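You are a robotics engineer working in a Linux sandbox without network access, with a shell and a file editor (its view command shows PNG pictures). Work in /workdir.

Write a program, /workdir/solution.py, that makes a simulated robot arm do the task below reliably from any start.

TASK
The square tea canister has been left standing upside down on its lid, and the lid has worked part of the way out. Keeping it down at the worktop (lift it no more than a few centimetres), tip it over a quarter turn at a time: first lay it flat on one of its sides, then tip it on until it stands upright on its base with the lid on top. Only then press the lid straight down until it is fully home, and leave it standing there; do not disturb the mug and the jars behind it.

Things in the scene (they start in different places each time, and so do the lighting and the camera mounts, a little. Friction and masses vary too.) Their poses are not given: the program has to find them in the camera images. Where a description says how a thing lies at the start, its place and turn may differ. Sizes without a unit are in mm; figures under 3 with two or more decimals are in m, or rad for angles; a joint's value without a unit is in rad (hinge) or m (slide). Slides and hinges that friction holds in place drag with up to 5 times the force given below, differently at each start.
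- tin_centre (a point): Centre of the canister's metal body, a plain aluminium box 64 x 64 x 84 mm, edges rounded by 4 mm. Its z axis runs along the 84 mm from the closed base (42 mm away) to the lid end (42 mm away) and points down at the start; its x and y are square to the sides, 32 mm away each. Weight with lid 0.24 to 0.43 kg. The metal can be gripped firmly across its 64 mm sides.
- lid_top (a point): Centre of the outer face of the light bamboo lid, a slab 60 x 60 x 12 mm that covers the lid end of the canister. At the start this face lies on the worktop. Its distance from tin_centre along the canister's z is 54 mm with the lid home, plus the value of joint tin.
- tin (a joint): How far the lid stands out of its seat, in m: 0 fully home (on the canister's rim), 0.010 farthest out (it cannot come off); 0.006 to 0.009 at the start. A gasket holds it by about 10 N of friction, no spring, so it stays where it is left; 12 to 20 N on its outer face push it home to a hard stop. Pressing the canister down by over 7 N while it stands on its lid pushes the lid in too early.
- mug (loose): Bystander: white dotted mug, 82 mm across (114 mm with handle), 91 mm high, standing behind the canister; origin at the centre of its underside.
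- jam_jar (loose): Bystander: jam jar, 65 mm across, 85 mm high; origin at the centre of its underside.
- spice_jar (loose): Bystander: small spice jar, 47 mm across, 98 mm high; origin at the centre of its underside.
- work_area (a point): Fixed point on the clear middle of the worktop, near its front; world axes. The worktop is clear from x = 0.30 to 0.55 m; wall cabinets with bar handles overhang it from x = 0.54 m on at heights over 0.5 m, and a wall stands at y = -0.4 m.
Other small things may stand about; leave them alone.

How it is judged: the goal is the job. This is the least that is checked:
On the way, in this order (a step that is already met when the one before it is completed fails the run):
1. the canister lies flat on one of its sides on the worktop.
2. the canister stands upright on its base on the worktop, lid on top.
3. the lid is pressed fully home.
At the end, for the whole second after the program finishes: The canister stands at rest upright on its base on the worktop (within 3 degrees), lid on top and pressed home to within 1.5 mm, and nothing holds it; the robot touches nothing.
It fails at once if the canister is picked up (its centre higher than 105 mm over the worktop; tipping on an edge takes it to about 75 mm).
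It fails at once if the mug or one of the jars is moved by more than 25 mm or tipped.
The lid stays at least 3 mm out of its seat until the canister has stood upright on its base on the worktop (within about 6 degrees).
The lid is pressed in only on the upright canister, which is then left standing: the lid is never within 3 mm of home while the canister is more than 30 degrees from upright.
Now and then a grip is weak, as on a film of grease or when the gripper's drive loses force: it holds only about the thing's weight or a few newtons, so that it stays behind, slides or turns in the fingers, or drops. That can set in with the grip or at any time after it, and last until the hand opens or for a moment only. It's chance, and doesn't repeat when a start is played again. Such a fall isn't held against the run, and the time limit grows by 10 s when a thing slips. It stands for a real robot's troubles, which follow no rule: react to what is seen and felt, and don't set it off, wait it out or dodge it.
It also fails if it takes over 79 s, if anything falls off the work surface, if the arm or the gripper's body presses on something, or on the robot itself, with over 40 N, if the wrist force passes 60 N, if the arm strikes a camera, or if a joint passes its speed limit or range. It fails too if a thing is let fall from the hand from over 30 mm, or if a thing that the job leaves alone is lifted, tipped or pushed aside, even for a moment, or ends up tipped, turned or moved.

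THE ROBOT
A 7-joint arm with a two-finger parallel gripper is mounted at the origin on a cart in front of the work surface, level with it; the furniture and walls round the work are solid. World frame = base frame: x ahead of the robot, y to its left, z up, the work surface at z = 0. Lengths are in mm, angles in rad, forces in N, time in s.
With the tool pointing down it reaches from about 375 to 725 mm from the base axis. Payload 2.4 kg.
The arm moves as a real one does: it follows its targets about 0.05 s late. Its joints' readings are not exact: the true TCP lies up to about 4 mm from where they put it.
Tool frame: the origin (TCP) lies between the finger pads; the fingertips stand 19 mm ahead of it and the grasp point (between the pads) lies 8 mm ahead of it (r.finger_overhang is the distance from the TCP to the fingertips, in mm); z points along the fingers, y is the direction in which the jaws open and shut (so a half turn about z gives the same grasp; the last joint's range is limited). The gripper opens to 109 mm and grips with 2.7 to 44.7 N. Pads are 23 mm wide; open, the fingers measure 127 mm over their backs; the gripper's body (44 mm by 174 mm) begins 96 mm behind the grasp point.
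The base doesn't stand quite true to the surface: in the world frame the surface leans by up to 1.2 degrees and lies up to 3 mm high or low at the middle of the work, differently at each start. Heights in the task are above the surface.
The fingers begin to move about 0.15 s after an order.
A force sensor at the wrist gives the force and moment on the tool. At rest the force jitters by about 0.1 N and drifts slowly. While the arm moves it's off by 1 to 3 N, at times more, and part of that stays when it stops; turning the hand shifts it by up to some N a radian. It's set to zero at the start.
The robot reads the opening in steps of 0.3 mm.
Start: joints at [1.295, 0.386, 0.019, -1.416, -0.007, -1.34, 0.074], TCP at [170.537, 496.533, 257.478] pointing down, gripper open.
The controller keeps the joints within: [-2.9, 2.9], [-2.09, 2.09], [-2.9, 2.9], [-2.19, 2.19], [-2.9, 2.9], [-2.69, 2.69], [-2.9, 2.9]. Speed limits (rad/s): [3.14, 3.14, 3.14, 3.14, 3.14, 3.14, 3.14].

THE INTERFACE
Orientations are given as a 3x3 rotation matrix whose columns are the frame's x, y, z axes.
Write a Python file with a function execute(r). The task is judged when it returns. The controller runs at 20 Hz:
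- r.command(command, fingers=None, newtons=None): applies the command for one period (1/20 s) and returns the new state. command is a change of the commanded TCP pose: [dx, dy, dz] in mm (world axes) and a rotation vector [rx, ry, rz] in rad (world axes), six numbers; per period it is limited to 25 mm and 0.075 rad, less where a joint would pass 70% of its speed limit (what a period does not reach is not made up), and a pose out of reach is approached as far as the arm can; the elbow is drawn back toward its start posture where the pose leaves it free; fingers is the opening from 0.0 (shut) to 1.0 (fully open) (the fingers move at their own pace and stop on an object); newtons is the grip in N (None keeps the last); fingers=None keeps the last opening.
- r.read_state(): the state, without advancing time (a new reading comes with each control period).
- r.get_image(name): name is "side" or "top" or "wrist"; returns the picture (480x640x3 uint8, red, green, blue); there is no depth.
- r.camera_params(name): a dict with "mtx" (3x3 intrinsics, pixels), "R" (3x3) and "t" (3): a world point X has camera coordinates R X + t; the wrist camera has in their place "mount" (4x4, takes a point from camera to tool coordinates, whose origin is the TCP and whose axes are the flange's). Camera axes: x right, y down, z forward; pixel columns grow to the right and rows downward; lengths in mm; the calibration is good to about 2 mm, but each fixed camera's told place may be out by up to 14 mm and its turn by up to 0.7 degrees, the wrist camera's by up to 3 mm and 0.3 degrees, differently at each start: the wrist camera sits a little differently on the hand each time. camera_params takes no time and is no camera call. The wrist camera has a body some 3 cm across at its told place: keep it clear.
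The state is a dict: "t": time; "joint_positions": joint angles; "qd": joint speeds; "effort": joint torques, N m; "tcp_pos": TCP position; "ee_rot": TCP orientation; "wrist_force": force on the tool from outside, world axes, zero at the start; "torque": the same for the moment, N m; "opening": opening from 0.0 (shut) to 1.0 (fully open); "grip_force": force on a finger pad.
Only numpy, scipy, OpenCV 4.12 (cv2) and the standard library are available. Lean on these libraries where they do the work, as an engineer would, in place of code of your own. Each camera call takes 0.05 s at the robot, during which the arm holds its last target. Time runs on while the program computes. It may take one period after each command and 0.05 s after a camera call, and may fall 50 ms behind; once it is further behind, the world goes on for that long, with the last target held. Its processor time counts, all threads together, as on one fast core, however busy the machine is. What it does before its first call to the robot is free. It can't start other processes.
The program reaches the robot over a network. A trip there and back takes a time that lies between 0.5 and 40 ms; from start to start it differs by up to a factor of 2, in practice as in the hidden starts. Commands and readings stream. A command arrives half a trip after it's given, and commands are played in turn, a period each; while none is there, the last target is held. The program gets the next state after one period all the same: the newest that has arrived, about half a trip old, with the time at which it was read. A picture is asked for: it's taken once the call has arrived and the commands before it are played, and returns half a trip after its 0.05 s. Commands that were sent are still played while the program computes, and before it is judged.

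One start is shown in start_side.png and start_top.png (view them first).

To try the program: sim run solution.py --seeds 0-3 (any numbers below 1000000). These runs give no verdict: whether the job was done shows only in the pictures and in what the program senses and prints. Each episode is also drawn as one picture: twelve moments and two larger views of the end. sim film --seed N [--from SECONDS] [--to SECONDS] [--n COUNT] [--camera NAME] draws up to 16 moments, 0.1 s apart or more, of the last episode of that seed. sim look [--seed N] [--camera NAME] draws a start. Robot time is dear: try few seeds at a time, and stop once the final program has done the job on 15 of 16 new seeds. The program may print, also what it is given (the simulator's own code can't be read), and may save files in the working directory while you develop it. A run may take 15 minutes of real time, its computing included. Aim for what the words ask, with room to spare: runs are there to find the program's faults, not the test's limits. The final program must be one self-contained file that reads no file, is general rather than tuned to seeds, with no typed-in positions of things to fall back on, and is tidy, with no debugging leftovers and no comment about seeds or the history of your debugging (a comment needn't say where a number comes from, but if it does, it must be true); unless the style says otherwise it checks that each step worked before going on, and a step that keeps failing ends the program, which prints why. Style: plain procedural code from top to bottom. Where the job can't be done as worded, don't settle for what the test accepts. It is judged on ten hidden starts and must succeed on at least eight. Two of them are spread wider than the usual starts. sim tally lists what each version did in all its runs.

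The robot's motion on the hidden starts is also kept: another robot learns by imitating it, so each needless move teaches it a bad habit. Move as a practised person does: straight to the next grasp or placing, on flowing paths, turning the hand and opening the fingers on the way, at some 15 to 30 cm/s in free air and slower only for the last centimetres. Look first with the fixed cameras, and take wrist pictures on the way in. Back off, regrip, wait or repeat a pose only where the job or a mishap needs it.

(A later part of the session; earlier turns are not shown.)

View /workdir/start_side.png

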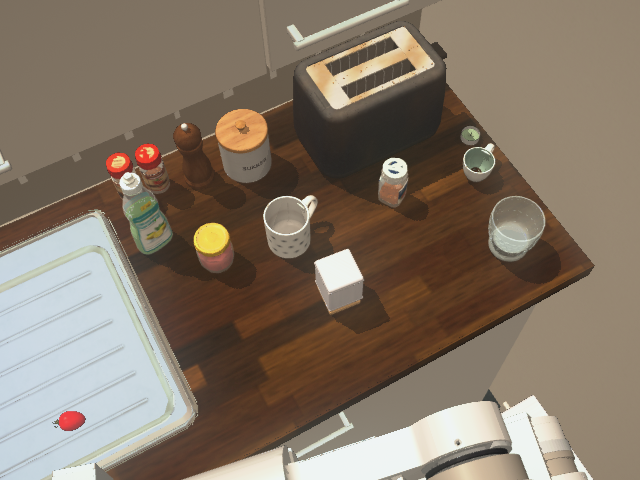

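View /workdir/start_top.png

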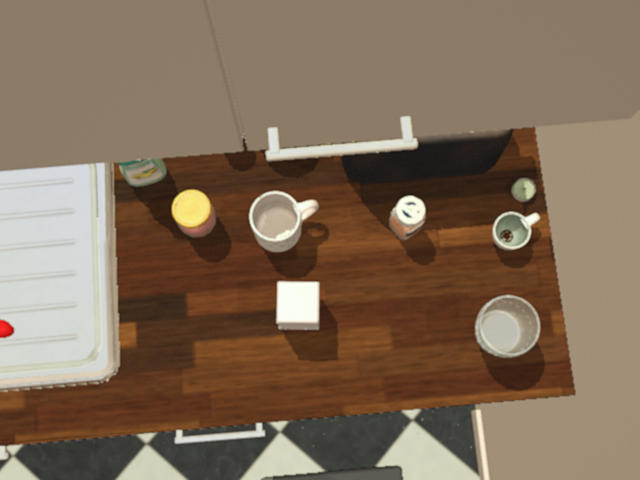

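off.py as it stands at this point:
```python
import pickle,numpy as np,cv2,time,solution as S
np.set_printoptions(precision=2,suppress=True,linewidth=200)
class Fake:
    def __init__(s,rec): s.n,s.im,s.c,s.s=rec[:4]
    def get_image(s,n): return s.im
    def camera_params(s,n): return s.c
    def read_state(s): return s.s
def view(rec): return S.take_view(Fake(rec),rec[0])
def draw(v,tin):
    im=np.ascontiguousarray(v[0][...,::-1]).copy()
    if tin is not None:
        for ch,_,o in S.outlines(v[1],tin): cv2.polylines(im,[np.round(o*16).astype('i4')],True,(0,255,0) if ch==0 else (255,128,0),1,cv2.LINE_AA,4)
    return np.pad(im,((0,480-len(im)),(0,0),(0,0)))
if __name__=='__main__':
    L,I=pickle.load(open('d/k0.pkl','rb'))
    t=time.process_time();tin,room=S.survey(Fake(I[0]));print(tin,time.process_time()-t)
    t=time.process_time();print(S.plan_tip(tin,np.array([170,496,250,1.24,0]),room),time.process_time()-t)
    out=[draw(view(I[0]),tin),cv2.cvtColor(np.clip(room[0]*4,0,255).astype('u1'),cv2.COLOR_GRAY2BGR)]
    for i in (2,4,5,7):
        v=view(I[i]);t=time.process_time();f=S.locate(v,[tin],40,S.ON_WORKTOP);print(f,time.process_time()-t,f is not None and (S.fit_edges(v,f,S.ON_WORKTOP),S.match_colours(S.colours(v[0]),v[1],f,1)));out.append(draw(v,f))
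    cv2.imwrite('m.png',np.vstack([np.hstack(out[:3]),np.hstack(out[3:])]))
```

View /workdir/pics/film_4_0.png

```bash
cd /workdir; cat > log.py <<'E'
from off import *
import sys
from scipy.spatial.transform import Rotation as Ro
L,I=pickle.load(open(sys.argv[1],'rb'));a=float(sys.argv[2]);b=float(sys.argv[3]);k=int(sys.argv[4]) if len(sys.argv)>4 else 1
P=S.START_TCP+np.cumsum([l[0][:3] for l in L],0);pics={i[4] for i in I}
for j,(p,(c,f,s)) in enumerate(zip(P,L)):
    if a<=s['t']<=b and (j%k==0 or j in pics):
        x,y,z=s['ee_rot'].T
        print('%s%.2f'%('*' if j in pics else ' ',s['t']),'z%.1f'%p[2],'e',np.round(s['tcp_pos']-p,1),'lean%.0f'%np.degrees(np.arctan2(-x[2],-z[2])),'F',np.round(s['wrist_force'],1),'qd%.2f j%d'%(abs(s['qd']).max(),abs(s['qd']).argmax()+1),'o%.1f g%.0f'%(s['opening']*109,s['grip_force']))
E
python3 log.py d/a_421893.pkl 0 22
```

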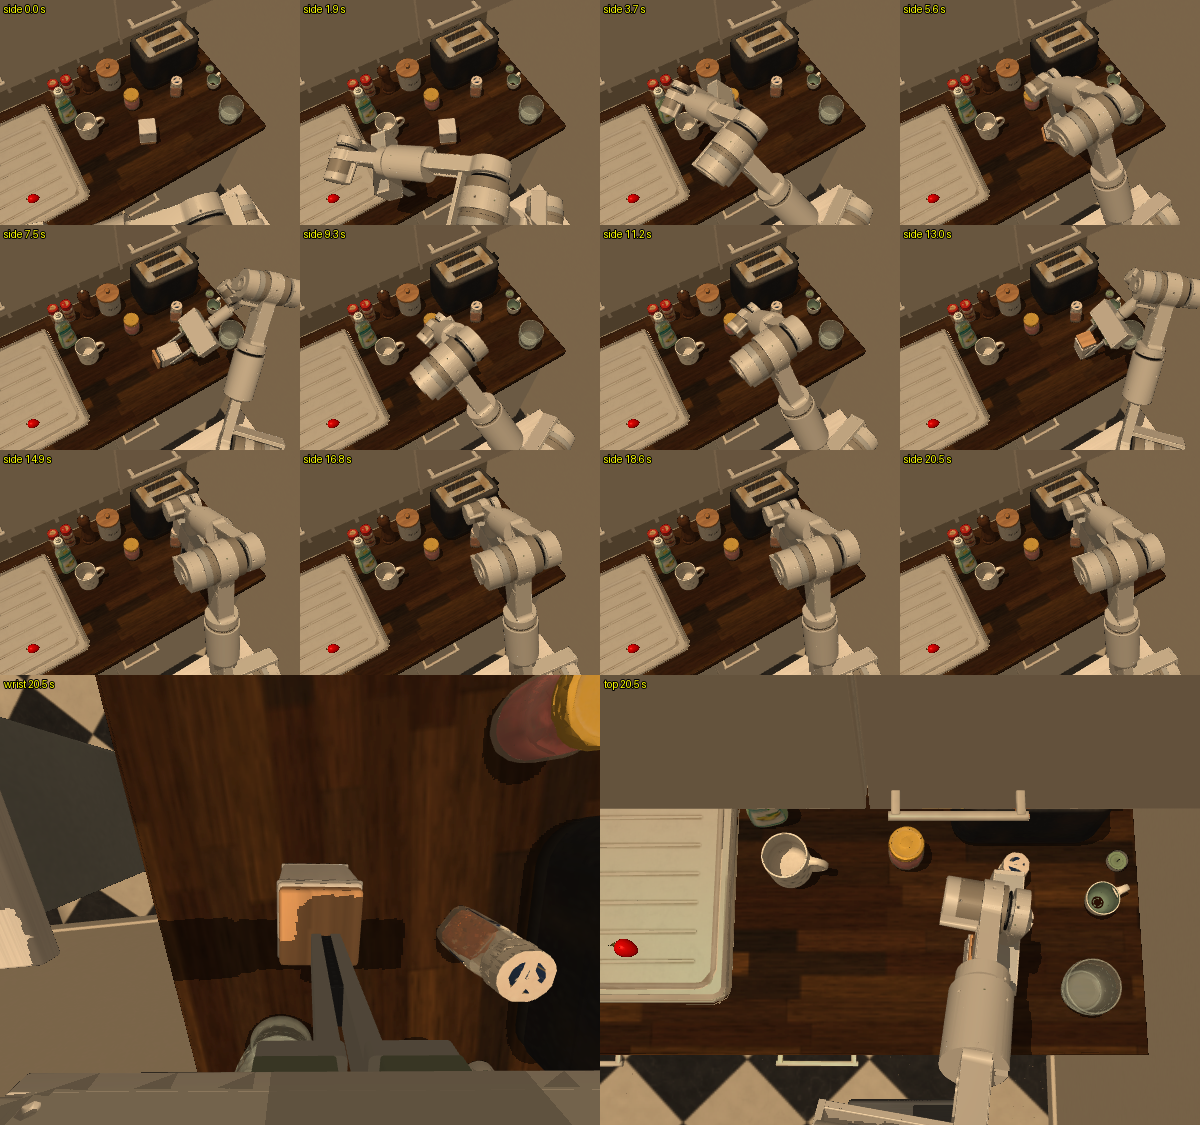

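```text
*0.36 z257.4 e [-3.6  1.1 -2.5] lean0 F [-0.  -0.1 -0. ] qd0.00 j4 o108.9 g0
 0.41 z257.2 e [-4.3  2.1 -2.3] lean0 F [-0.7  0.1  0.1] qd0.04 j7 o108.9 g0
 0.46 z256.9 e [-4.7  3.1 -2. ] lean0 F [-0.3  0.4  0.2] qd0.07 j7 o108.9 g0
 0.51 z256.4 e [-4.6  3.6 -1.8] lean0 F [-0.7  0.8 -0.2] qd0.09 j7 o105.7 g0
 0.56 z255.9 e [-4.3  3.9 -1.4] lean1 F [-0.7  1.2 -0.9] qd0.11 j7 o99.8 g0
 0.61 z255.2 e [-4.   4.1 -1. ] lean1 F [-1.1  0.5 -0.1] qd0.14 j7 o93.2 g0
 0.66 z254.4 e [-3.8  4.3 -0.6] lean1 F [-0.6  0.7  0.1] qd0.16 j7 o88.4 g0
 0.71 z253.5 e [-3.8  4.6 -0.2] lean1 F [-1.5 -0.2  0.3] qd0.18 j7 o86.8 g0
 0.76 z252.5 e [-3.9  4.9  0.1] lean2 F [-2.3 -1.1  0.9] qd0.20 j7 o86.3 g0
 0.81 z251.4 e [-3.9  5.2  0.4] lean2 F [-1.6 -0.  -0.5] qd0.22 j7 o86.0 g0
 0.86 z250.2 e [-4.   5.4  0.6] lean3 F [ 0.5 -1.3 -0.4] qd0.24 j7 o86.0 g0
 0.91 z248.9 e [-4.2  5.7  0.8] lean3 F [-0.4 -0.5 -1.5] qd0.26 j7 o86.0 g0
 0.96 z247.6 e [-4.3  6.   1. ] lean4 F [-1.4 -0.9 -0.7] qd0.28 j7 o86.0 g0
 1.01 z246.1 e [-4.5  6.3  1.1] lean4 F [ 0.6  0.7 -0.9] qd0.30 j7 o86.0 g0
 1.06 z244.6 e [-4.7  6.6  1.2] lean5 F [-0.3  1.2 -0.4] qd0.32 j7 o86.0 g0
 1.11 z243.0 e [-5.   7.   1.3] lean5 F [ 0.1  0.7 -0.6] qd0.32 j7 o86.0 g0
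 1.16 z241.4 e [-5.5  7.3  1.3] lean6 F [ 0.5  0.6 -0.6] qd0.33 j7 o86.0 g0
 1.21 z239.7 e [-5.7  7.7  1.4] lean7 F [ 1.2  1.8 -1.3] qd0.36 j7 o86.0 g0
 1.26 z237.9 e [-5.9  7.9  1.8] lean7 F [-0.9  0.2 -0.9] qd0.36 j7 o86.0 g0
 1.31 z236.1 e [-6.1  8.1  2.3] lean8 F [-2.4  0.7 -1.7] qd0.38 j7 o86.0 g0
 1.36 z234.2 e [-6.2  8.3  3. ] lean9 F [-0.1  2.6 -2. ] qd0.39 j7 o86.0 g0
 1.41 z232.3 e [-6.3  8.5  3.4] lean9 F [-0.6  1.4 -1.7] qd0.40 j7 o86.0 g0
 1.46 z230.4 e [-6.4  8.7  3.5] lean10 F [-0.1 -0.3 -1.8] qd0.40 j7 o86.0 g0
 1.51 z228.4 e [-6.6  8.9  3.6] lean11 F [ 1.   0.6 -1.6] qd0.41 j7 o86.0 g0
 1.56 z226.3 e [-6.7  9.1  3.6] lean12 F [-1.2  0.9 -0.5] qd0.41 j7 o86.0 g0
 1.61 z224.3 e [-6.7  9.2  3.6] lean13 F [-0.   2.1  0.2] qd0.42 j7 o86.0 g0
 1.66 z222.2 e [-6.8  9.3  3.6] lean13 F [ 0.6 -0.3 -0. ] qd0.42 j7 o86.0 g0
 1.71 z220.1 e [-6.9  9.4  3.6] lean14 F [ 1.   0.5 -1.6] qd0.42 j7 o86.0 g0
 1.76 z218.0 e [-6.9  9.5  3.6] lean15 F [-0.5  0.7 -2.5] qd0.42 j7 o86.0 g0
 1.81 z215.9 e [-6.9  9.5  3.6] lean16 F [-0.7  0.7 -2.6] qd0.41 j7 o86.0 g0
 1.86 z213.8 e [-6.9  9.6  3.5] lean17 F [ 1.6 -1.7 -1.8] qd0.41 j7 o86.0 g0
 1.91 z211.7 e [-7.   9.4  3.4] lean18 F [ 0.9 -0.9 -1. ] qd0.40 j7 o86.0 g0
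 1.96 z209.6 e [-7.4  9.   3.1] lean19 F [ 1.6 -1.8 -1.8] qd0.40 j1 o86.0 g0
 2.01 z207.5 e [-7.9  8.5  2.7] lean20 F [ 0.9 -1.4 -1.7] qd0.40 j1 o86.0 g0
 2.06 z205.4 e [-8.   8.3  2.6] lean20 F [ 0.4 -0.3 -1.5] qd0.40 j1 o86.0 g0
 2.11 z203.3 e [-8.   8.2  2.5] lean21 F [ 0.1 -0.1 -1.3] qd0.39 j1 o86.0 g0
 2.16 z201.3 e [-8.   8.1  2.5] lean22 F [-1.1 -0.3 -2.6] qd0.39 j1 o86.0 g0
 2.21 z199.3 e [-7.9  8.   2.5] lean23 F [-2.1 -1.  -1.8] qd0.38 j1 o86.0 g0
 2.26 z197.3 e [-7.8  7.9  2.4] lean24 F [ 0.9  0.2 -0.6] qd0.38 j1 o86.0 g0
 2.31 z195.4 e [-7.7  7.8  2.4] lean25 F [-0.4  0.8 -0.3] qd0.37 j1 o86.0 g0
 2.36 z193.5 e [-7.6  7.6  2.3] lean25 F [-0.7 -0.3 -2.5] qd0.36 j1 o86.0 g0
 2.41 z191.6 e [-7.4  7.4  2.3] lean26 F [ 1.1 -0.7 -2.5] qd0.35 j1 o86.0 g0
 2.46 z189.8 e [-7.3  7.2  2.2] lean27 F [-0.5 -0.6 -3. ] qd0.34 j1 o86.0 g0
 2.51 z188.1 e [-7.1  7.   2.2] lean28 F [-1.2 -1.9 -3.6] qd0.33 j1 o86.0 g0
 2.56 z186.4 e [-6.9  6.8  2.1] lean28 F [-0.2 -0.8 -1.6] qd0.32 j1 o86.0 g0
 2.61 z184.8 e [-6.7  6.5  2.1] lean29 F [-0.3 -1.3 -3. ] qd0.31 j1 o86.0 g0
 2.66 z183.2 e [-6.5  6.2  2. ] lean30 F [ 0.3 -0.9 -2.6] qd0.29 j1 o86.0 g0
 2.71 z181.7 e [-6.   5.8  2. ] lean30 F [-0.2  0.1 -3.7] qd0.28 j1 o86.0 g0
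 2.76 z180.3 e [-5.4  5.5  1.8] lean31 F [ 1.4  0.8 -4. ] qd0.26 j1 o86.0 g0
 2.81 z179.0 e [-4.9  5.1  1.6] lean31 F [ 0.5 -1.1 -3.1] qd0.25 j1 o86.0 g0
 2.86 z177.8 e [-4.4  4.6  1.4] lean32 F [ 0.2 -1.8 -2.3] qd0.23 j1 o86.0 g0
 2.91 z176.7 e [-3.9  4.1  1.1] lean33 F [ 0.7 -1.6 -3.1] qd0.22 j1 o86.0 g0
 2.96 z175.7 e [-3.5  3.4  1. ] lean33 F [-0.3 -1.  -2. ] qd0.21 j1 o86.0 g0
 3.01 z174.7 e [-3.   2.6  0.8] lean33 F [-1.4 -2.7 -2.5] qd0.19 j1 o86.0 g0
 3.06 z173.9 e [-2.5  1.7  0.6] lean34 F [ 0.4 -1.  -1.6] qd0.18 j1 o86.0 g0
*3.17 z173.2 e [-2.2  0.9  0.7] lean34 F [-1.6 -1.  -3. ] qd0.09 j5 o86.0 g0
 3.22 z172.3 e [-1.9  4.4  0.9] lean34 F [-0.6  0.  -1.9] qd0.14 j7 o86.0 g0
 3.27 z170.8 e [-1.2  4.   1.4] lean35 F [ 0.9 -1.6 -1.9] qd0.12 j1 o86.0 g0
 3.32 z168.8 e [-0.6  2.9  1.9] lean35 F [ 0.4 -2.7 -2.9] qd0.11 j1 o86.0 g0
 3.37 z166.3 e [1.  1.9 2.6] lean35 F [ 0.4 -1.9 -2.7] qd0.10 j6 o86.0 g0
 3.42 z163.2 e [2.  0.5 3.2] lean35 F [-0.9 -1.4 -1.9] qd0.13 j6 o86.0 g0
 3.47 z159.6 e [ 2.1 -0.6  3.8] lean35 F [-0.  -1.5 -2.4] qd0.17 j6 o86.0 g0
 3.52 z155.3 e [ 2.1 -0.5  4.3] lean35 F [ 0.7 -0.8 -3.1] qd0.19 j6 o86.0 g0
 3.57 z150.3 e [ 1.7 -0.1  4.9] lean35 F [-0.  -2.5 -2.7] qd0.22 j6 o86.0 g0
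 3.62 z144.7 e [1.2 0.3 5.4] lean35 F [-0.6 -1.5 -3.7] qd0.24 j6 o86.0 g0
 3.67 z138.4 e [0.6 0.9 5.9] lean35 F [-0.7 -1.5 -2.8] qd0.26 j6 o86.0 g0
 3.72 z131.8 e [0.3 1.4 6. ] lean35 F [-0.7 -1.2 -2.8] qd0.27 j6 o86.0 g0
 3.77 z125.1 e [0.2 1.  5.9] lean35 F [ 0.1 -1.6 -2.3] qd0.27 j6 o86.0 g0
 3.82 z118.5 e [0.1 0.8 5.7] lean35 F [ 1.2 -1.1 -3. ] qd0.27 j6 o86.0 g0
 3.87 z112.0 e [0.  0.7 5.4] lean35 F [ 0.8 -0.8 -3.2] qd0.26 j6 o86.0 g0
 3.92 z105.7 e [-0.1  0.6  5.1] lean35 F [ 0.4 -1.  -3.9] qd0.25 j6 o86.0 g0
 3.97 z99.8 e [-0.1  0.5  4.7] lean35 F [-0.3 -1.2 -3.3] qd0.23 j6 o86.0 g0
 4.02 z94.4 e [-0.2  0.4  4.3] lean35 F [-0.4 -0.1 -2.3] qd0.22 j6 o86.0 g0
 4.07 z89.5 e [-0.3  0.4  3.8] lean35 F [ 0.  -1.6 -1.8] qd0.19 j6 o86.0 g0
 4.12 z85.3 e [-0.2  0.2  3.2] lean35 F [ 0.5 -1.9 -2.8] qd0.17 j6 o86.0 g0
 4.17 z81.8 e [-0.2  0.1  2.6] lean35 F [-0.1 -2.2 -3. ] qd0.14 j6 o86.0 g0
 4.22 z79.3 e [-0.2  0.1  1.9] lean35 F [ 0.2 -1.8 -2.6] qd0.11 j6 o86.0 g0
 4.27 z77.6 e [-0.2  0.   1.1] lean35 F [ 0.3 -1.7 -2.8] qd0.07 j6 o86.0 g0
 4.32 z77.1 e [-0.2 -0.   0.3] lean35 F [ 0.1 -1.1 -3.3] qd0.03 j6 o86.0 g0
 4.37 z77.1 e [-0.1 -0.  -0.2] lean35 F [-0.2 -1.  -3.3] qd0.01 j3 o86.0 g0
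 4.42 z77.1 e [ 0.  -0.1 -0.2] lean35 F [-0.2 -1.  -2.9] qd0.01 j3 o86.0 g0
 4.47 z77.1 e [ 0.1 -0.1 -0.3] lean35 F [-0.1 -0.9 -3.2] qd0.01 j3 o86.0 g0
 4.52 z77.1 e [ 0.1 -0.  -0.3] lean35 F [-0.  -1.1 -3.1] qd0.01 j3 o82.8 g0
 4.57 z77.1 e [ 0.1 -0.  -0.4] lean35 F [ 0.  -1.1 -3. ] qd0.01 j3 o76.9 g0
 4.62 z77.1 e [-0.  -0.  -0.5] lean35 F [ 1.5 -1.4 -2.8] qd0.10 j6 o70.0 g2
 4.67 z77.1 e [-0.2 -0.  -0.6] lean35 F [ 1.  -2.7 -3.4] qd0.11 j7 o63.9 g40
*4.77 z77.7 e [-0.1  0.1 -1.3] lean35 F [ 0.5 -0.1 -0.6] qd0.02 j3 o63.9 g40
 4.82 z79.1 e [ 0.   0.5 -2.7] lean35 F [ 0.4 -1.2 -4.2] qd0.12 j6 o63.9 g40
 4.87 z81.0 e [ 0.   1.3 -4.1] lean34 F [ 0.7 -1.  -6.6] qd0.20 j2 o63.9 g40
 4.92 z82.8 e [-0.1  1.7 -4. ] lean34 F [ 0.3 -0.7 -5.7] qd0.29 j2 o63.9 g40
 4.97 z83.9 e [ 0.2  1.7 -3. ] lean32 F [ 0.6 -0.8 -4.9] qd0.39 j6 o63.9 g40
 5.02 z84.5 e [ 0.5  1.8 -2.1] lean31 F [ 0.9 -1.4 -5.5] qd0.49 j6 o63.9 g40
 5.07 z85.2 e [ 0.5  2.1 -2. ] lean30 F [ 0.6 -1.3 -6.8] qd0.57 j6 o63.9 g40
 5.12 z86.0 e [ 0.5  2.3 -1.9] lean28 F [-0.9 -0.4 -5.9] qd0.64 j6 o63.9 g40
 5.17 z86.6 e [ 0.6  2.5 -1.8] lean26 F [-0.6 -2.1 -6.6] qd0.69 j6 o63.9 g40
 5.22 z87.3 e [ 0.6  2.6 -1.7] lean24 F [ 1.3 -1.4 -4.8] qd0.74 j6 o63.9 g40
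 5.27 z87.8 e [ 0.6  2.8 -1.5] lean21 F [ 0.9 -1.7 -4.7] qd0.77 j6 o63.9 g40
 5.32 z88.2 e [ 0.6  2.9 -1.2] lean19 F [ 0.7 -0.4 -5.8] qd0.79 j6 o63.9 g40
 5.37 z88.4 e [ 0.5  3.  -1. ] lean16 F [-0.4 -0.1 -3.9] qd0.93 j7 o63.9 g40
 5.42 z88.5 e [ 0.5  3.1 -0.8] lean13 F [-0.5  0.9 -5.3] qd1.07 j7 o63.9 g40
 5.47 z88.4 e [ 0.3  3.1 -0.5] lean10 F [-0.9 -0.2 -3.5] qd1.21 j7 o63.9 g40
 5.52 z88.0 e [ 0.2  3.1 -0.3] lean7 F [-1.3 -0.9 -1.7] qd1.37 j7 o63.9 g40
 5.57 z87.4 e [0.1 3.1 0. ] lean4 F [-1.  -0.7 -1.9] qd1.53 j7 o63.9 g40
 5.62 z86.6 e [-0.1  3.1  0.2] lean1 F [-0.8  1.1 -2.4] qd1.68 j7 o63.9 g40
 5.67 z85.5 e [-0.3  3.   0.5] lean-2 F [ 1.   0.6 -1.3] qd1.81 j7 o63.9 g40
 5.72 z84.2 e [-0.8  2.9  0.7] lean-5 F [ 0.4 -1.7 -0.8] qd1.95 j7 o63.9 g40
 5.77 z82.6 e [-1.9  2.9  0.9] lean-9 F [-0.1 -0.9 -1.3] qd2.02 j7 o63.9 g40
*5.88 z80.8 e [-1.5 -6.3  1.1] lean-12 F [ 1.7 -1.4 -0.2] qd1.65 j7 o63.9 g40
 5.92 z78.9 e [0.3 6.5 3.1] lean-16 F [ 3.6 11.   2.8] qd2.11 j7 o63.9 g40
 5.97 z76.8 e [-1.1  4.4  3. ] lean-18 F [0.  0.1 0.2] qd1.99 j7 o63.9 g40
 6.03 z74.6 e [-0.5 -0.1  2.6] lean-21 F [1.6 0.  1.5] qd1.57 j7 o63.9 g40
 6.08 z72.3 e [-2.3 -2.8  2. ] lean-24 F [-1.2  1.7  0.2] qd1.47 j7 o63.9 g40
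 6.12 z69.9 e [-3.5 -4.9  1.3] lean-27 F [-1.7 -1.6 -1. ] qd1.57 j7 o63.9 g40
 6.17 z67.4 e [-3.6 -4.6  1.3] lean-30 F [-1.9 -0.8  1.6] qd1.20 j7 o63.9 g40
 6.22 z64.9 e [-3.7 -4.5  1.2] lean-33 F [-1.9 -1.7  0.8] qd1.07 j7 o63.9 g40
 6.28 z62.3 e [-3.8 -4.9  0.9] lean-36 F [-2.4 -1.   0.2] qd0.94 j7 o63.9 g40
 6.33 z59.9 e [-3.9 -5.2  0.7] lean-39 F [-2.2 -1.6  1.9] qd0.82 j7 o63.9 g40
 6.38 z57.5 e [-4.  -5.4  0.4] lean-41 F [-0.6 -1.2  0.1] qd0.71 j7 o63.9 g40
 6.42 z55.2 e [-4.1 -5.6  0.1] lean-43 F [-2.1 -1.1 -0.4] qd0.58 j7 o63.9 g40
 6.47 z53.1 e [-4.2 -5.8 -0.3] lean-46 F [-1.8 -1.2  0.8] qd0.52 j2 o63.9 g40
 6.53 z51.2 e [-4.3 -6.  -0.6] lean-47 F [-1.9 -2.4  0.6] qd0.48 j2 o63.9 g40
 6.58 z50.0 e [-4.4 -6.1 -1.5] lean-49 F [-1.9 -1.8  0.4] qd0.42 j2 o63.9 g40
 6.62 z49.1 e [-4.5 -6.2 -1.8] lean-51 F [-1.5 -1.3  1. ] qd0.35 j2 o63.9 g40
 6.67 z48.3 e [-4.5 -6.3 -2.1] lean-52 F [-0.9 -1.7  1.1] qd0.29 j2 o63.9 g40
 6.72 z47.7 e [-4.2 -6.1 -2. ] lean-53 F [-0.9 -1.9  1.2] qd0.23 j6 o63.9 g40
 6.78 z47.4 e [-3.3 -5.2 -1.7] lean-54 F [-1.3 -1.9  0.7] qd0.16 j6 o63.9 g40
 6.83 z47.4 e [-2.6 -4.3 -1.6] lean-54 F [-0.6 -1.8  0.9] qd0.08 j6 o63.9 g40
 6.88 z46.6 e [-2.  -3.5 -0.4] lean-55 F [-1.  -1.5  2.2] qd0.06 j5 o63.9 g40
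 6.92 z45.8 e [-1.4 -2.8  0.2] lean-55 F [-1.8 -1.6  1.7] qd0.04 j7 o63.9 g40
 6.97 z45.0 e [-0.9 -1.7  0.6] lean-55 F [-1.2 -1.6  1.7] qd0.05 j1 o63.9 g40
 7.03 z44.2 e [-0.7 -0.7  0.8] lean-55 F [-1.3 -2.   1.3] qd0.06 j1 o63.9 g40
 7.08 z43.4 e [-0.5  0.5  0.9] lean-55 F [-1.4 -1.6  1.7] qd0.07 j1 o63.9 g40
 7.12 z42.6 e [-0.3  1.8  1. ] lean-55 F [-1.5 -0.5  1.4] qd0.08 j7 o63.9 g40
 7.17 z41.8 e [-0.2  1.8  1. ] lean-55 F [-1.6 -1.   1.8] qd0.04 j3 o63.9 g40
 7.22 z41.0 e [-0.2  1.3  0.8] lean-55 F [-1.2 -1.4  1.1] qd0.04 j3 o63.9 g40
 7.28 z40.2 e [-0.1  1.   0.7] lean-55 F [-1.3 -1.6  0.9] qd0.04 j7 o63.9 g40
 7.33 z39.4 e [-0.1  0.8  0.7] lean-55 F [-0.8 -1.4  1.2] qd0.04 j7 o63.9 g40
 7.38 z38.6 e [-0.1  0.6  0.7] lean-55 F [-1.  -1.5  1.2] qd0.03 j7 o63.9 g40
 7.42 z37.8 e [-0.1  0.4  0.7] lean-55 F [-1.6 -1.3  1.4] qd0.04 j7 o63.9 g40
 7.47 z37.0 e [-0.1  0.3  0.7] lean-55 F [-1.3 -1.4  1.2] qd0.03 j7 o63.9 g40
 7.53 z36.2 e [0.  0.4 1.1] lean-55 F [-1.1 -2.   4.3] qd0.05 j7 o63.9 g40
 7.58 z35.4 e [0.2 0.6 1.8] lean-55 F [-1.9 -2.5  8.2] qd0.03 j5 o63.9 g40
 7.62 z35.4 e [0.2 0.5 1.8] lean-55 F [-2.1 -1.5  9.4] qd0.04 j5 o63.9 g40
 7.67 z35.4 e [0.2 0.4 1.9] lean-55 F [-1.8 -1.   9.8] qd0.03 j7 o63.9 g40
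 7.72 z35.4 e [0.2 0.5 1.8] lean-55 F [-2.  -2.  10.6] qd0.03 j3 o63.9 g40
 7.78 z35.4 e [ 0.6 -0.2  0.3] lean-55 F [-0.9 -2.1  3.1] qd0.25 j7 o67.1 g0
 7.83 z35.4 e [0.4 0.1 0.1] lean-55 F [-1.  -1.8  3.5] qd0.09 j7 o73.0 g0
 7.88 z35.4 e [ 0.4  0.3 -0. ] lean-55 F [-1.  -1.2  4.4] qd0.05 j7 o79.9 g0
*7.97 z35.4 e [ 0.1  0.1 -0.2] lean-55 F [-1.3 -1.7  4.2] qd0.03 j3 o85.2 g0
 8.03 z35.5 e [-0.  -0.2 -0.9] lean-55 F [-1.6 -1.   3.3] qd0.09 j6 o85.7 g0
 8.07 z35.6 e [ 0.5 -1.6 -1.4] lean-54 F [-0.8 -0.5  3.7] qd0.14 j2 o86.0 g0
 8.12 z35.8 e [ 0.1 -3.1 -1.9] lean-53 F [-2.2 -2.8  3.5] qd0.22 j2 o86.0 g0
 8.18 z36.0 e [ 0.2 -2.5 -1.6] lean-52 F [-1.8 -0.9  3.9] qd0.30 j2 o86.0 g0
 8.22 z36.3 e [ 0.2 -1.9 -1.3] lean-51 F [-1.6 -0.9  4.4] qd0.35 j2 o86.0 g0
 8.28 z36.6 e [ 0.3 -1.6 -1.1] lean-49 F [-0.9 -1.3  3.6] qd0.40 j1 o86.0 g0
 8.32 z36.9 e [ 0.3 -1.5 -1. ] lean-47 F [-1.1 -2.5  4.2] qd0.46 j1 o86.0 g0
 8.38 z37.2 e [ 0.3 -1.5 -0.9] lean-45 F [-1.6 -2.2  3.5] qd0.53 j1 o86.0 g0
 8.43 z37.5 e [ 0.3 -1.4 -0.9] lean-42 F [-1.4 -1.4  4. ] qd0.61 j1 o86.0 g0
 8.47 z37.9 e [ 0.3 -1.4 -0.8] lean-40 F [-2.1 -1.3  3.6] qd0.69 j1 o86.0 g0
 8.53 z38.3 e [ 0.3 -1.4 -0.8] lean-37 F [-1.4  0.3  2.4] qd0.78 j1 o86.0 g0
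 8.57 z38.6 e [ 0.3 -1.3 -0.7] lean-34 F [-1.  -1.1  1.7] qd0.88 j1 o86.0 g0
 8.62 z39.0 e [ 0.3 -1.3 -0.6] lean-31 F [-1.2 -2.2  1.7] qd0.97 j1 o86.0 g0
 8.68 z39.3 e [ 0.3 -1.2 -0.5] lean-28 F [-0.9 -1.3  1.5] qd1.07 j1 o86.0 g0
 8.72 z39.6 e [ 0.3 -1.1 -0.5] lean-24 F [-0.1 -0.3  3. ] qd1.21 j7 o86.0 g0
 8.78 z39.9 e [ 0.3 -0.9 -0.4] lean-21 F [ 0.8 -0.6  1.8] qd1.31 j7 o86.0 g0
 8.82 z40.2 e [ 0.5  0.2 -0.3] lean-17 F [-1.3 -0.2 -0.2] qd1.45 j7 o86.0 g0
 8.88 z40.5 e [ 1.   2.4 -0.2] lean-14 F [-1.5  0.3  0.2] qd1.50 j1 o86.0 g0
 8.93 z40.7 e [ 0.9  3.7 -0.3] lean-10 F [-2.2 -0.5  1.8] qd1.60 j7 o86.0 g0
 8.97 z40.9 e [ 1.   5.4 -0.2] lean-7 F [-1.3  0.3  1.2] qd1.73 j7 o86.0 g0
 9.03 z41.1 e [1.  5.4 0.7] lean-3 F [-1.2 -0.3  2.3] qd1.69 j7 o86.0 g0
 9.07 z41.2 e [0.8 5.4 0.8] lean1 F [-0.8 -0.7  1. ] qd1.58 j7 o86.0 g0
 9.12 z41.3 e [-0.9  5.6  0.4] lean4 F [-0.8 -0.1  0.7] qd1.53 j7 o86.0 g0
 9.18 z41.3 e [-2.   5.7  0.1] lean8 F [-1.7 -0.  -0.7] qd1.45 j7 o86.0 g0
 9.22 z41.4 e [-1.4  5.8 -0.2] lean11 F [-2. -0. -2.] qd1.35 j7 o86.0 g0
 9.28 z41.4 e [-0.7  6.1 -0.4] lean15 F [-0.9  0.1 -0.6] qd1.25 j7 o86.0 g0
 9.32 z41.4 e [-1.   6.2 -0.6] lean18 F [-0.6  0.2 -1.5] qd1.14 j7 o86.0 g0
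 9.38 z41.3 e [-1.1  6.3 -0.9] lean21 F [-1.4 -0.2 -1.4] qd1.03 j7 o86.0 g0
 9.43 z41.3 e [-1.2  6.3 -1.2] lean24 F [-1.   0.3 -0.6] qd0.93 j7 o86.0 g0
 9.47 z41.2 e [-1.3  6.4 -1.4] lean27 F [-1.3 -0.9 -1.5] qd0.83 j7 o86.0 g0
 9.53 z41.1 e [-1.4  6.4 -1.6] lean30 F [-1.3 -0.1 -2.9] qd0.74 j7 o86.0 g0
 9.57 z41.0 e [-1.5  6.4 -1.8] lean32 F [-0.6 -0.7 -3. ] qd0.65 j7 o86.0 g0
 9.62 z40.9 e [-1.6  6.4 -2.1] lean35 F [ 0.2 -0.8 -2.4] qd0.57 j7 o86.0 g0
 9.68 z40.8 e [-1.7  6.4 -2.2] lean37 F [-0.5 -1.5 -2.2] qd0.50 j7 o86.0 g0
 9.72 z40.8 e [-1.7  6.4 -2.4] lean39 F [-1.5 -1.  -4. ] qd0.41 j7 o86.0 g0
 9.78 z40.7 e [-1.8  6.4 -2.6] lean40 F [-1.2 -0.9 -3.4] qd0.34 j7 o86.0 g0
 9.82 z40.6 e [-1.8  6.4 -2.7] lean42 F [-0.7 -1.  -3.5] qd0.29 j7 o86.0 g0
 9.88 z40.6 e [-1.7  6.1 -2.6] lean43 F [-1.7 -0.9 -3.5] qd0.23 j7 o86.0 g0
 9.93 z40.5 e [-1.3  5.2 -2.2] lean44 F [-1.3 -0.9 -4. ] qd0.16 j7 o86.0 g0
 9.97 z40.5 e [-1.1  4.2 -1.7] lean44 F [-2.2 -0.7 -4.1] qd0.09 j5 o86.0 g0
 10.03 z40.5 e [-0.8  2.8 -0.7] lean45 F [-1.6 -0.6 -4.4] qd0.07 j5 o86.0 g0
 10.07 z40.5 e [-0.5  1.7 -0.2] lean45 F [-1.2 -1.2 -3.5] qd0.06 j5 o86.0 g0
 10.12 z40.5 e [-0.2  1.1 -0.4] lean45 F [-1.  -1.3 -3.5] qd0.07 j5 o86.0 g0
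 10.18 z40.5 e [-0.   0.8 -0.7] lean45 F [-1.3 -1.2 -3.5] qd0.07 j5 o82.8 g0
 10.22 z40.5 e [ 0.3  0.8 -0.7] lean45 F [-1.7 -1.3 -3.3] qd0.07 j5 o76.9 g0
 10.28 z40.5 e [ 0.6  0.7 -0.6] lean45 F [-1.3 -1.7 -3.4] qd0.07 j3 o70.0 g0
 10.32 z40.5 e [ 0.2  0.4 -0.6] lean45 F [-0.2 -3.  -4.2] qd0.08 j5 o63.9 g40
*10.43 z41.2 e [ 0.3  0.5 -1.2] lean45 F [-1.  -1.8 -4.6] qd0.06 j2 o63.9 g40
 10.47 z42.7 e [ 0.   1.1 -2.5] lean45 F [-0.5 -1.4 -6.3] qd0.16 j2 o63.9 g40
 10.53 z44.8 e [-0.4  1.7 -3.3] lean44 F [-1.4 -1.3 -6.4] qd0.26 j2 o63.9 g40
 10.57 z46.7 e [-0.2  1.7 -3. ] lean43 F [-1.3 -1.5 -5.8] qd0.34 j2 o63.9 g40
 10.62 z48.1 e [ 0.2  1.4 -1.9] lean42 F [-0.1 -2.1 -5.6] qd0.38 j2 o63.9 g40
 10.68 z49.2 e [ 0.4  1.5 -1.3] lean41 F [-0.7 -1.7 -4.6] qd0.41 j2 o63.9 g40
 10.72 z50.3 e [ 0.3  1.6 -1.3] lean39 F [-0.5 -1.4 -5.7] qd0.45 j2 o63.9 g40
 10.78 z51.6 e [ 0.2  1.8 -1.4] lean37 F [-2.3 -1.9 -5.4] qd0.50 j2 o63.9 g40
 10.82 z52.9 e [ 0.2  1.9 -1.4] lean35 F [-1.4 -2.1 -6.1] qd0.55 j1 o63.9 g40
 10.88 z54.2 e [ 0.2  1.9 -1.3] lean33 F [-1.6 -1.4 -5.6] qd0.63 j1 o63.9 g40
 10.93 z55.5 e [ 0.1  2.  -1.3] lean31 F [-0.6 -1.7 -5.8] qd0.74 j7 o63.9 g40
 10.97 z56.9 e [ 0.1  2.1 -1.2] lean28 F [-1.  -0.8 -4.9] qd0.83 j7 o63.9 g40
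 11.03 z58.1 e [-0.   2.1 -1.1] lean25 F [-0.7 -1.3 -4.1] qd0.93 j7 o63.9 g40
 11.07 z59.3 e [-0.1  2.2 -0.9] lean22 F [-1.   0.  -5.7] qd1.05 j7 o63.9 g40
 11.12 z60.6 e [-0.2  2.2 -0.9] lean19 F [-2.1 -0.5 -4.2] qd1.20 j7 o63.9 g40
 11.18 z61.9 e [-0.3  2.2 -0.9] lean16 F [-2.8  0.9 -4.6] qd1.31 j7 o63.9 g40
 11.22 z63.1 e [-0.4  2.2 -0.7] lean13 F [-1.2  0.9 -3.7] qd1.41 j7 o63.9 g40
 11.28 z64.1 e [-0.5  2.1 -0.5] lean10 F [-1.9  0.4 -2.5] qd1.50 j7 o63.9 g40
 11.32 z65.0 e [-0.5  2.  -0.4] lean6 F [-2.9 -0.5 -2.7] qd1.57 j7 o63.9 g40
 11.38 z65.6 e [-0.9  1.9 -0.5] lean3 F [-0.4 -0.8 -2.8] qd1.57 j7 o63.9 g40
*11.48 z66.1 e [-4.9 -6.4  0.1] lean-0 F [-1.5 -1.9 -4.7] qd1.40 j7 o63.9 g40
 11.53 z66.4 e [-3.6  6.8 -1.2] lean-4 F [-0.5  9.5 -4. ] qd1.84 j7 o63.9 g40
 11.58 z66.5 e [-3.   4.7 -0.6] lean-7 F [-2.4  0.3 -3.4] qd1.63 j7 o63.9 g40
 11.63 z66.4 e [-2.   1.4  0.7] lean-10 F [-0.5 -1.   0.7] qd1.42 j1 o63.9 g40
 11.68 z66.2 e [-2.4 -0.9  1.3] lean-13 F [-1.2 -1.5  0.3] qd1.49 j7 o63.9 g40
 11.73 z65.8 e [-3.1 -2.6  1.4] lean-16 F [ 0.2 -2.  -0.6] qd1.20 j7 o63.9 g40
 11.78 z65.3 e [-3.6 -3.6  1.4] lean-19 F [-0.9 -1.6 -0.6] qd1.08 j1 o63.9 g40
 11.83 z64.6 e [-3.9 -4.4  1.3] lean-22 F [-2.2 -1.3 -0.9] qd1.01 j7 o63.9 g40
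 11.88 z63.8 e [-4.1 -4.8  1.1] lean-25 F [-1.7 -1.5 -1.6] qd0.91 j7 o63.9 g40
 11.93 z63.0 e [-4.2 -4.8  1. ] lean-28 F [ 0.6 -1.5 -0.3] qd0.79 j1 o63.9 g40
 11.98 z62.2 e [-4.3 -5.   0.8] lean-31 F [-0.5 -0.7 -0.1] qd0.70 j1 o63.9 g40
 12.03 z61.3 e [-4.4 -5.3  0.6] lean-33 F [-1.5 -1.5 -1. ] qd0.61 j1 o63.9 g40
 12.08 z60.4 e [-4.6 -5.5  0.4] lean-35 F [-0.4 -0.4 -0.6] qd0.53 j1 o63.9 g40
 12.13 z59.6 e [-4.7 -5.7  0.2] lean-37 F [-0.7 -0.9 -0.5] qd0.46 j1 o63.9 g40
 12.18 z58.8 e [-4.8 -5.9 -0. ] lean-39 F [-0.6 -0.8  0.5] qd0.38 j1 o63.9 g40
 12.23 z58.2 e [-4.9 -6.1 -0.3] lean-41 F [-1.2 -0.7  0.6] qd0.32 j6 o63.9 g40
 12.28 z57.6 e [-4.9 -6.3 -0.5] lean-42 F [-1.5 -0.7 -0.2] qd0.27 j6 o63.9 g40
 12.33 z57.2 e [-4.3 -5.8 -0.5] lean-43 F [-1.1 -0.7  0.8] qd0.20 j2 o63.9 g40
 12.38 z56.9 e [-3.5 -5.  -0.4] lean-44 F [-1.4 -0.6  0.1] qd0.14 j2 o63.9 g40
 12.43 z56.9 e [-2.8 -4.1 -0.5] lean-44 F [-1.4 -0.8  0.6] qd0.07 j2 o63.9 g40
 12.48 z56.1 e [-2.2 -3.3  0.3] lean-45 F [-1.5 -0.3  1.1] qd0.04 j5 o63.9 g40
 12.53 z55.3 e [-1.6 -2.4  0.7] lean-45 F [-1.1 -0.1  1. ] qd0.03 j2 o63.9 g40
 12.58 z54.5 e [-1.4 -1.3  0.9] lean-45 F [-1.4 -0.5  0.6] qd0.04 j1 o63.9 g40
 12.63 z53.7 e [-0.8 -0.3  0.9] lean-45 F [-1.6 -0.7  1. ] qd0.05 j1 o63.9 g40
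 12.68 z52.9 e [-0.3  0.9  0.9] lean-45 F [-1.6 -1.1  0.1] qd0.03 j1 o63.9 g40
 12.73 z52.1 e [0.1 1.3 1.1] lean-45 F [-1.1 -1.   1.1] qd0.04 j6 o63.9 g40
 12.78 z51.3 e [0.2 1.2 0.9] lean-45 F [-1.5 -0.7  0.9] qd0.03 j2 o63.9 g40
 12.83 z50.5 e [0.3 1.2 0.9] lean-45 F [-1.5 -0.6  1. ] qd0.03 j2 o63.9 g40
 12.88 z49.7 e [0.4 1.  0.9] lean-45 F [-1.5 -0.8  0.8] qd0.03 j2 o63.9 g40
 12.93 z48.9 e [0.3 0.7 0.8] lean-45 F [-1.1 -1.2  0.6] qd0.03 j2 o63.9 g40
 12.98 z48.1 e [0.4 0.5 0.8] lean-45 F [-1.1 -1.4  0.9] qd0.03 j2 o63.9 g40
 13.03 z47.3 e [0.4 0.3 0.8] lean-45 F [-1.  -1.2  0.9] qd0.03 j2 o63.9 g40
 13.08 z46.5 e [0.5 0.2 1. ] lean-45 F [-0.3 -1.3  3.2] qd0.28 j7 o63.9 g40
 13.13 z45.7 e [0.5 0.3 1.7] lean-45 F [-1.3 -2.3  7.4] qd0.03 j5 o63.9 g40
 13.18 z45.7 e [0.5 0.2 1.7] lean-45 F [-1.2 -1.1  8.6] qd0.03 j5 o63.9 g40
 13.23 z45.7 e [0.5 0.2 1.7] lean-45 F [-1.2 -0.3  8.5] qd0.02 j7 o63.9 g40
 13.28 z45.7 e [0.5 0.3 1.6] lean-45 F [-1.4 -1.9 10.2] qd0.02 j1 o63.9 g40
 13.33 z45.7 e [ 0.9 -0.5  0.3] lean-45 F [-0.2 -1.9  2. ] qd0.29 j7 o67.1 g0
 13.38 z45.7 e [0.9 0.  0.2] lean-45 F [-0.5 -1.4  2.6] qd0.05 j7 o73.0 g0
 13.43 z45.7 e [0.9 0.1 0.1] lean-45 F [-1.1 -1.1  3.5] qd0.03 j6 o79.9 g0
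*13.53 z46.5 e [ 0.6 -0.1 -0.9] lean-45 F [-1.1 -0.5  3.5] qd0.03 j3 o85.2 g0
 13.58 z48.7 e [-0.3 -1.1 -3.5] lean-45 F [-0.9 -0.6  2. ] qd0.16 j2 o85.7 g0
 13.63 z52.2 e [-1.7 -3.5 -5.7] lean-43 F [-2.9 -3.   0.7] qd0.40 j7 o86.0 g0
 13.68 z56.7 e [-1.4 -3.  -6.5] lean-42 F [-0.2 -1.   2.6] qd0.49 j2 o86.0 g0
 13.73 z62.2 e [-1.2 -2.7 -7.1] lean-40 F [-2.1 -0.6  2.8] qd0.59 j2 o86.0 g0
 13.78 z68.4 e [-1.1 -2.7 -7.6] lean-37 F [-1.4 -1.7  3.6] qd0.68 j7 o86.0 g0
 13.83 z75.2 e [-1.  -2.6 -7.9] lean-34 F [-2.5 -2.1  2.6] qd0.81 j7 o86.0 g0
 13.88 z82.4 e [-0.9 -2.4 -8. ] lean-31 F [-3.  -2.2  1.8] qd0.94 j7 o86.0 g0
 13.93 z89.8 e [-0.7 -2.2 -7.9] lean-27 F [-2.7 -1.4  2.4] qd1.04 j7 o86.0 g0
 13.98 z97.2 e [-0.6 -1.9 -7.8] lean-24 F [-2.6 -0.6  4.9] qd1.15 j7 o86.0 g0
 14.03 z104.6 e [-0.3 -1.1 -7.5] lean-20 F [-2.5  0.   2.6] qd1.26 j7 o86.0 g0
 14.08 z111.7 e [ 0.4  1.  -7. ] lean-17 F [-1.8  0.5  4.2] qd1.28 j7 o86.0 g0
 14.13 z118.3 e [ 1.4  4.1 -6.5] lean-14 F [-1.9  0.7  1.5] qd1.06 j1 o86.0 g0
 14.18 z124.3 e [ 1.7  5.  -5.9] lean-11 F [-2.   0.9  1.7] qd1.12 j7 o86.0 g0
 14.23 z129.6 e [ 1.6  5.1 -5.3] lean-8 F [-1.6  0.9  0.4] qd1.07 j7 o86.0 g0
 14.28 z134.0 e [ 1.6  5.4 -4.6] lean-5 F [-0.5  0.7  0.9] qd0.93 j7 o86.0 g0
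 14.33 z137.4 e [ 1.7  5.7 -3.8] lean-3 F [-1.   1.1  1.6] qd0.74 j7 o86.0 g0
 14.38 z139.5 e [ 1.9  6.  -2.8] lean-2 F [-0.6 -0.   0.7] qd0.51 j7 o86.0 g0
 14.43 z140.2 e [ 2.   6.3 -1.7] lean-1 F [-1.1  1.5 -0.3] qd0.24 j7 o86.0 g0
 14.48 z140.2 e [ 1.9  5.7 -1. ] lean-0 F [-1.1  1.1  0.4] qd0.07 j5 o86.0 g0
 14.53 z140.2 e [ 1.4  4.1 -1. ] lean-0 F [-0.8  0.4  0.1] qd0.05 j3 o86.0 g0
 14.58 z140.2 e [ 0.8  2.9 -0.9] lean-0 F [-0.9  0.  -0.5] qd0.03 j3 o86.0 g0
 14.63 z140.2 e [ 0.5  2.3 -0.9] lean-0 F [-1.1 -0.2 -0.3] qd0.02 j3 o82.8 g0
 14.68 z140.2 e [ 0.4  2.  -0.8] lean-0 F [-1.   0.5 -0.1] qd0.01 j3 o76.9 g0
 14.73 z140.2 e [ 0.2  1.6 -0.6] lean-0 F [-1.2  0.  -0. ] qd0.02 j3 o70.0 g0
 14.78 z140.2 e [ 0.1  1.2 -0.5] lean-0 F [-1.1  0.2  0.2] qd0.01 j3 o62.8 g0
 14.83 z140.2 e [ 0.1  0.9 -0.4] lean-0 F [-1.3  0.2 -0.3] qd0.01 j3 o55.6 g0
 14.88 z140.2 e [-0.   0.7 -0.3] lean-0 F [-1.2 -0.1 -0.3] qd0.01 j3 o48.2 g0
 14.93 z140.2 e [-0.1  0.5 -0.2] lean-0 F [-1.   0.1 -0.2] qd0.01 j3 o41.0 g0
 14.98 z140.2 e [-0.1  0.3 -0.2] lean-0 F [-1.2  0.3 -0.2] qd0.01 j3 o33.5 g0
 15.03 z140.2 e [-0.2  0.1 -0.1] lean-0 F [-1.1  0.1 -0.1] qd0.01 j3 o26.1 g0
 15.08 z139.7 e [-0.3 -0.1  0.4] lean-0 F [-1.3  0.4  0. ] qd0.01 j6 o18.9 g0
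 15.13 z139.2 e [-0.1 -0.3  0.8] lean-0 F [-1.5  0.3 -0.1] qd0.03 j6 o11.4 g0
 15.18 z138.7 e [-0.1 -0.5  1.1] lean0 F [-1.2  0.4 -0. ] qd0.03 j6 o4.5 g0
 15.23 z138.2 e [-0.1 -0.7  1.4] lean0 F [-1.   0.2 -0.2] qd0.03 j6 o1.6 g0
 15.28 z137.7 e [-0.  -0.8  1.7] lean0 F [-1.1  0.2 -0.1] qd0.03 j6 o0.5 g0
 15.33 z137.2 e [ 0.  -0.8  1.9] lean0 F [-1.3  0.2 -0.3] qd0.03 j6 o0.5 g0
 15.38 z136.7 e [ 0.  -0.8  1.8] lean0 F [-1.  -0.3  0.1] qd0.03 j6 o0.5 g0
 15.43 z136.2 e [ 0.  -0.7  1.6] lean0 F [-0.9  0.1 -0.1] qd0.03 j6 o0.5 g0
 15.48 z135.7 e [ 0.  -0.5  1.3] lean0 F [-1.3  0.1  0.3] qd0.03 j6 o0.5 g0
 15.53 z135.2 e [ 0.  -0.4  1.1] lean0 F [-1.3 -0.1 -0.2] qd0.03 j6 o0.5 g0
 15.58 z134.7 e [ 0.  -0.3  1. ] lean0 F [-1.1 -0.4 -0. ] qd0.03 j6 o0.5 g0
 15.63 z134.2 e [ 0.  -0.2  0.8] lean0 F [-0.7 -0.  -0. ] qd0.03 j6 o0.5 g0
 15.68 z133.7 e [-0.  -0.2  0.7] lean0 F [-0.6  0.1 -0.3] qd0.03 j6 o0.5 g0
 15.73 z133.2 e [-0.  -0.1  0.6] lean0 F [-0.4  0.4  0.1] qd0.03 j6 o0.5 g0
 15.78 z132.7 e [-0.  -0.1  0.6] lean0 F [-0.7  0.5 -0.1] qd0.03 j6 o0.5 g0
 15.83 z132.2 e [-0.  -0.   0.5] lean0 F [-0.8  0.4 -0. ] qd0.03 j6 o0.5 g0
 15.88 z131.7 e [ 0.  -0.   0.5] lean0 F [-0.8  0.3 -0.1] qd0.03 j6 o0.5 g0
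 15.93 z131.2 e [ 0.  -0.   0.4] lean0 F [-1.   0.3 -0.2] qd0.03 j6 o0.5 g0
 15.98 z130.7 e [ 0.  -0.   0.4] lean0 F [-1.   0.3  0. ] qd0.03 j6 o0.5 g0
 16.03 z130.2 e [0.  0.  0.4] lean0 F [-0.8  0.2  0.1] qd0.03 j6 o0.5 g0
 16.08 z129.7 e [0.  0.  0.4] lean0 F [-0.7  0.1 -0.1] qd0.03 j6 o0.5 g0
 16.13 z129.2 e [-0.   0.   0.4] lean0 F [-1.   0.2 -0.2] qd0.03 j6 o0.5 g0
 16.18 z128.7 e [0.  0.  0.4] lean0 F [-1.1  0.   0.1] qd0.03 j6 o0.5 g0
 16.23 z128.2 e [-0.   0.   0.4] lean0 F [-1.   0.1 -0.2] qd0.03 j6 o0.5 g0
 16.28 z127.7 e [-0.   0.   0.4] lean0 F [-1. -0. -0.] qd0.03 j6 o0.5 g0
 16.33 z127.2 e [0.  0.  0.4] lean0 F [-1.   0.1  0.1] qd0.03 j6 o0.5 g0
 16.38 z126.7 e [-0.   0.   0.4] lean0 F [-1.5 -0.1  0.1] qd0.03 j6 o0.5 g0
 16.43 z126.2 e [-0.   0.   0.4] lean0 F [-1.5 -0.4  0. ] qd0.02 j6 o0.5 g0
 16.48 z125.7 e [-0.   0.   0.4] lean0 F [-0.8  0.2 -0.2] qd0.03 j6 o0.5 g0
 16.53 z125.2 e [-0.  -0.   0.8] lean0 F [-1.1  0.5  4. ] qd0.00 j2 o0.5 g2
 16.58 z124.7 e [-0.  -0.   1.2] lean0 F [-0.9  0.7  7. ] qd0.01 j7 o0.5 g4
 16.63 z124.2 e [ 0.  -0.   1.7] lean0 F [-1.8  1.1 10. ] qd0.03 j7 o0.5 g5
 16.68 z123.7 e [ 0.  -0.   2.1] lean0 F [-2.8  1.4 11.6] qd0.02 j6 o0.5 g6
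 16.73 z123.2 e [ 0.  -0.   2.3] lean0 F [-2.7  1.7 11.7] qd0.02 j6 o0.5 g6
 16.78 z122.7 e [ 0.  -0.   2.4] lean0 F [-2.8  1.4 11.7] qd0.03 j6 o0.5 g6
 16.83 z122.2 e [ 0.  -0.   2.4] lean0 F [-2.6  1.4 11.6] qd0.03 j6 o0.5 g6
 16.88 z121.7 e [ 0.  -0.   2.4] lean0 F [-2.3  1.2 11.8] qd0.03 j6 o0.5 g6
 16.93 z121.2 e [ 0.  -0.   2.4] lean0 F [-2.3  0.9 11.6] qd0.03 j6 o0.5 g6
 16.98 z120.7 e [ 0.  -0.   2.4] lean0 F [-2.5  1.2 11.8] qd0.03 j6 o0.5 g6
 17.03 z120.2 e [ 0.  -0.   2.4] lean0 F [-2.8  1.1 12.2] qd0.03 j6 o0.5 g6
 17.08 z119.7 e [0.  0.  2.4] lean0 F [-2.6  1.1 12.3] qd0.03 j6 o0.5 g6
 17.13 z119.2 e [0.  0.  2.4] lean0 F [-2.7  1.4 12.3] qd0.03 j6 o0.5 g6
 17.18 z118.7 e [0.  0.  2.4] lean0 F [-3.   1.4 11.8] qd0.03 j6 o0.5 g6
 17.23 z118.2 e [0.  0.  2.4] lean0 F [-2.6  1.1 11.7] qd0.03 j6 o0.5 g6
 17.28 z117.7 e [0.  0.  2.4] lean0 F [-2.8  1.3 11.7] qd0.03 j6 o0.5 g6
 17.33 z117.2 e [0.  0.  2.4] lean0 F [-2.7  1.2 11.5] qd0.03 j6 o0.5 g6
 17.38 z116.7 e [0.  0.  2.4] lean0 F [-2.7  1.  11.4] qd0.03 j6 o0.5 g6
 17.43 z116.2 e [0.  0.  2.4] lean0 F [-2.9  1.1 11.3] qd0.03 j6 o0.5 g6
 17.48 z115.7 e [0.  0.  2.4] lean0 F [-2.5  1.3 11.3] qd0.03 j6 o0.5 g6
 17.53 z115.2 e [0.  0.  2.4] lean0 F [-2.6  1.4 11. ] qd0.03 j6 o0.5 g6
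 17.58 z114.7 e [0.1 0.  2.7] lean0 F [-3.5  1.6 15.6] qd0.01 j3 o0.5 g8
 17.63 z114.2 e [0.1 0.  3.1] lean0 F [-4.3  2.2 18.9] qd0.01 j7 o0.5 g10
 17.68 z113.7 e [0.1 0.  3.6] lean0 F [-5.2  2.5 22. ] qd0.01 j6 o0.5 g11
 17.73 z113.2 e [0.1 0.  4.1] lean0 F [-5.8  2.8 24.8] qd0.01 j3 o0.5 g13
 17.78 z112.7 e [ 0.1 -0.   4.5] lean0 F [-6.5  3.1 27.8] qd0.01 j6 o0.5 g14
 17.83 z112.2 e [ 0.1 -0.   5. ] lean0 F [-7.1  3.6 30.8] qd0.01 j3 o0.5 g15
 17.88 z111.7 e [ 0.1 -0.   5.4] lean0 F [-7.8  4.  33.6] qd0.01 j3 o0.5 g17
 17.93 z111.2 e [ 0.1 -0.   5.9] lean0 F [-8.5  4.4 36.7] qd0.01 j6 o0.5 g18
 17.98 z110.7 e [ 0.2 -0.   6.4] lean0 F [-9.3  4.7 39.5] qd0.01 j6 o0.5 g20
 18.03 z110.2 e [ 0.2 -0.1  6.8] lean0 F [-9.8  4.9 42.1] qd0.01 j6 o0.5 g21
 18.08 z109.7 e [ 0.2 -0.1  7.3] lean0 F [-9.9  5.1 41.7] qd0.02 j6 o0.5 g21
 18.13 z109.2 e [ 0.2 -0.1  7.8] lean0 F [-10.3   5.   41.8] qd0.02 j6 o0.5 g21
 18.18 z108.7 e [ 0.1 -0.1  8.3] lean0 F [-10.4   4.9  41.8] qd0.02 j6 o0.5 g21
 18.23 z108.2 e [ 0.2 -0.1  8.8] lean0 F [-11.6   5.4  45.9] qd0.01 j3 o0.5 g23
 18.28 z108.2 e [ 0.2 -0.1  8.8] lean0 F [-11.9   5.8  47. ] qd0.00 j3 o0.5 g24
 18.33 z108.2 e [ 0.2 -0.1  8.8] lean0 F [-11.9   5.7  47. ] qd0.00 j3 o0.5 g24
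 18.38 z108.2 e [ 0.2 -0.1  8.8] lean0 F [-11.9   5.9  46.9] qd0.00 j3 o0.5 g23
 18.43 z108.2 e [ 0.2 -0.1  8.8] lean0 F [-12.    5.7  46.8] qd0.00 j1 o0.5 g23
 18.48 z108.2 e [ 0.2 -0.1  8.8] lean0 F [-11.9   5.7  46.6] qd0.00 j3 o0.5 g23
 18.53 z108.2 e [ 0.2 -0.1  8.8] lean0 F [-11.9   5.7  46.7] qd0.00 j3 o0.5 g23
 18.58 z111.2 e [ 0.2 -0.1  5.8] lean0 F [-10.8   5.3  43.8] qd0.01 j4 o0.5 g22
 18.63 z114.2 e [ 0.1 -0.   2.8] lean0 F [-7.9  4.4 38.3] qd0.11 j6 o0.5 g19
 18.68 z117.2 e [0.  0.  0.1] lean0 F [-2.7  1.5 12.6] qd0.03 j6 o0.5 g6
 18.73 z120.2 e [-0.   0.  -2.6] lean-0 F [-1.1  0.3  0.6] qd0.03 j7 o0.5 g0
 18.78 z123.2 e [-1.5  0.4 -4.6] lean-0 F [-1.1  0.3  0.2] qd0.23 j6 o0.5 g0
 18.83 z126.2 e [-3.1  0.7 -5.3] lean-0 F [-2.5  1.8 -0.1] qd0.15 j6 o0.5 g0
 18.88 z129.2 e [-2.5  0.5 -5.2] lean-0 F [-0.8  1.  -0. ] qd0.14 j6 o0.5 g0
 18.93 z132.2 e [-1.6  0.3 -4.8] lean-0 F [-0.7  0.9 -0.8] qd0.12 j6 o0.5 g0
 18.98 z135.2 e [-0.6  0.1 -4.3] lean-0 F [-1.  -0.2 -0.5] qd0.12 j6 o0.5 g0
 19.03 z138.2 e [-0.3 -0.  -3.9] lean-0 F [-1.5  0.3  0.1] qd0.18 j6 o0.5 g0
 19.08 z141.2 e [-0.3 -0.  -3.6] lean0 F [-1.7  0.  -1. ] qd0.17 j6 o0.5 g0
 19.13 z144.2 e [-0.2 -0.1 -3.3] lean0 F [-1.8 -0.7  0. ] qd0.17 j6 o0.5 g0
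```

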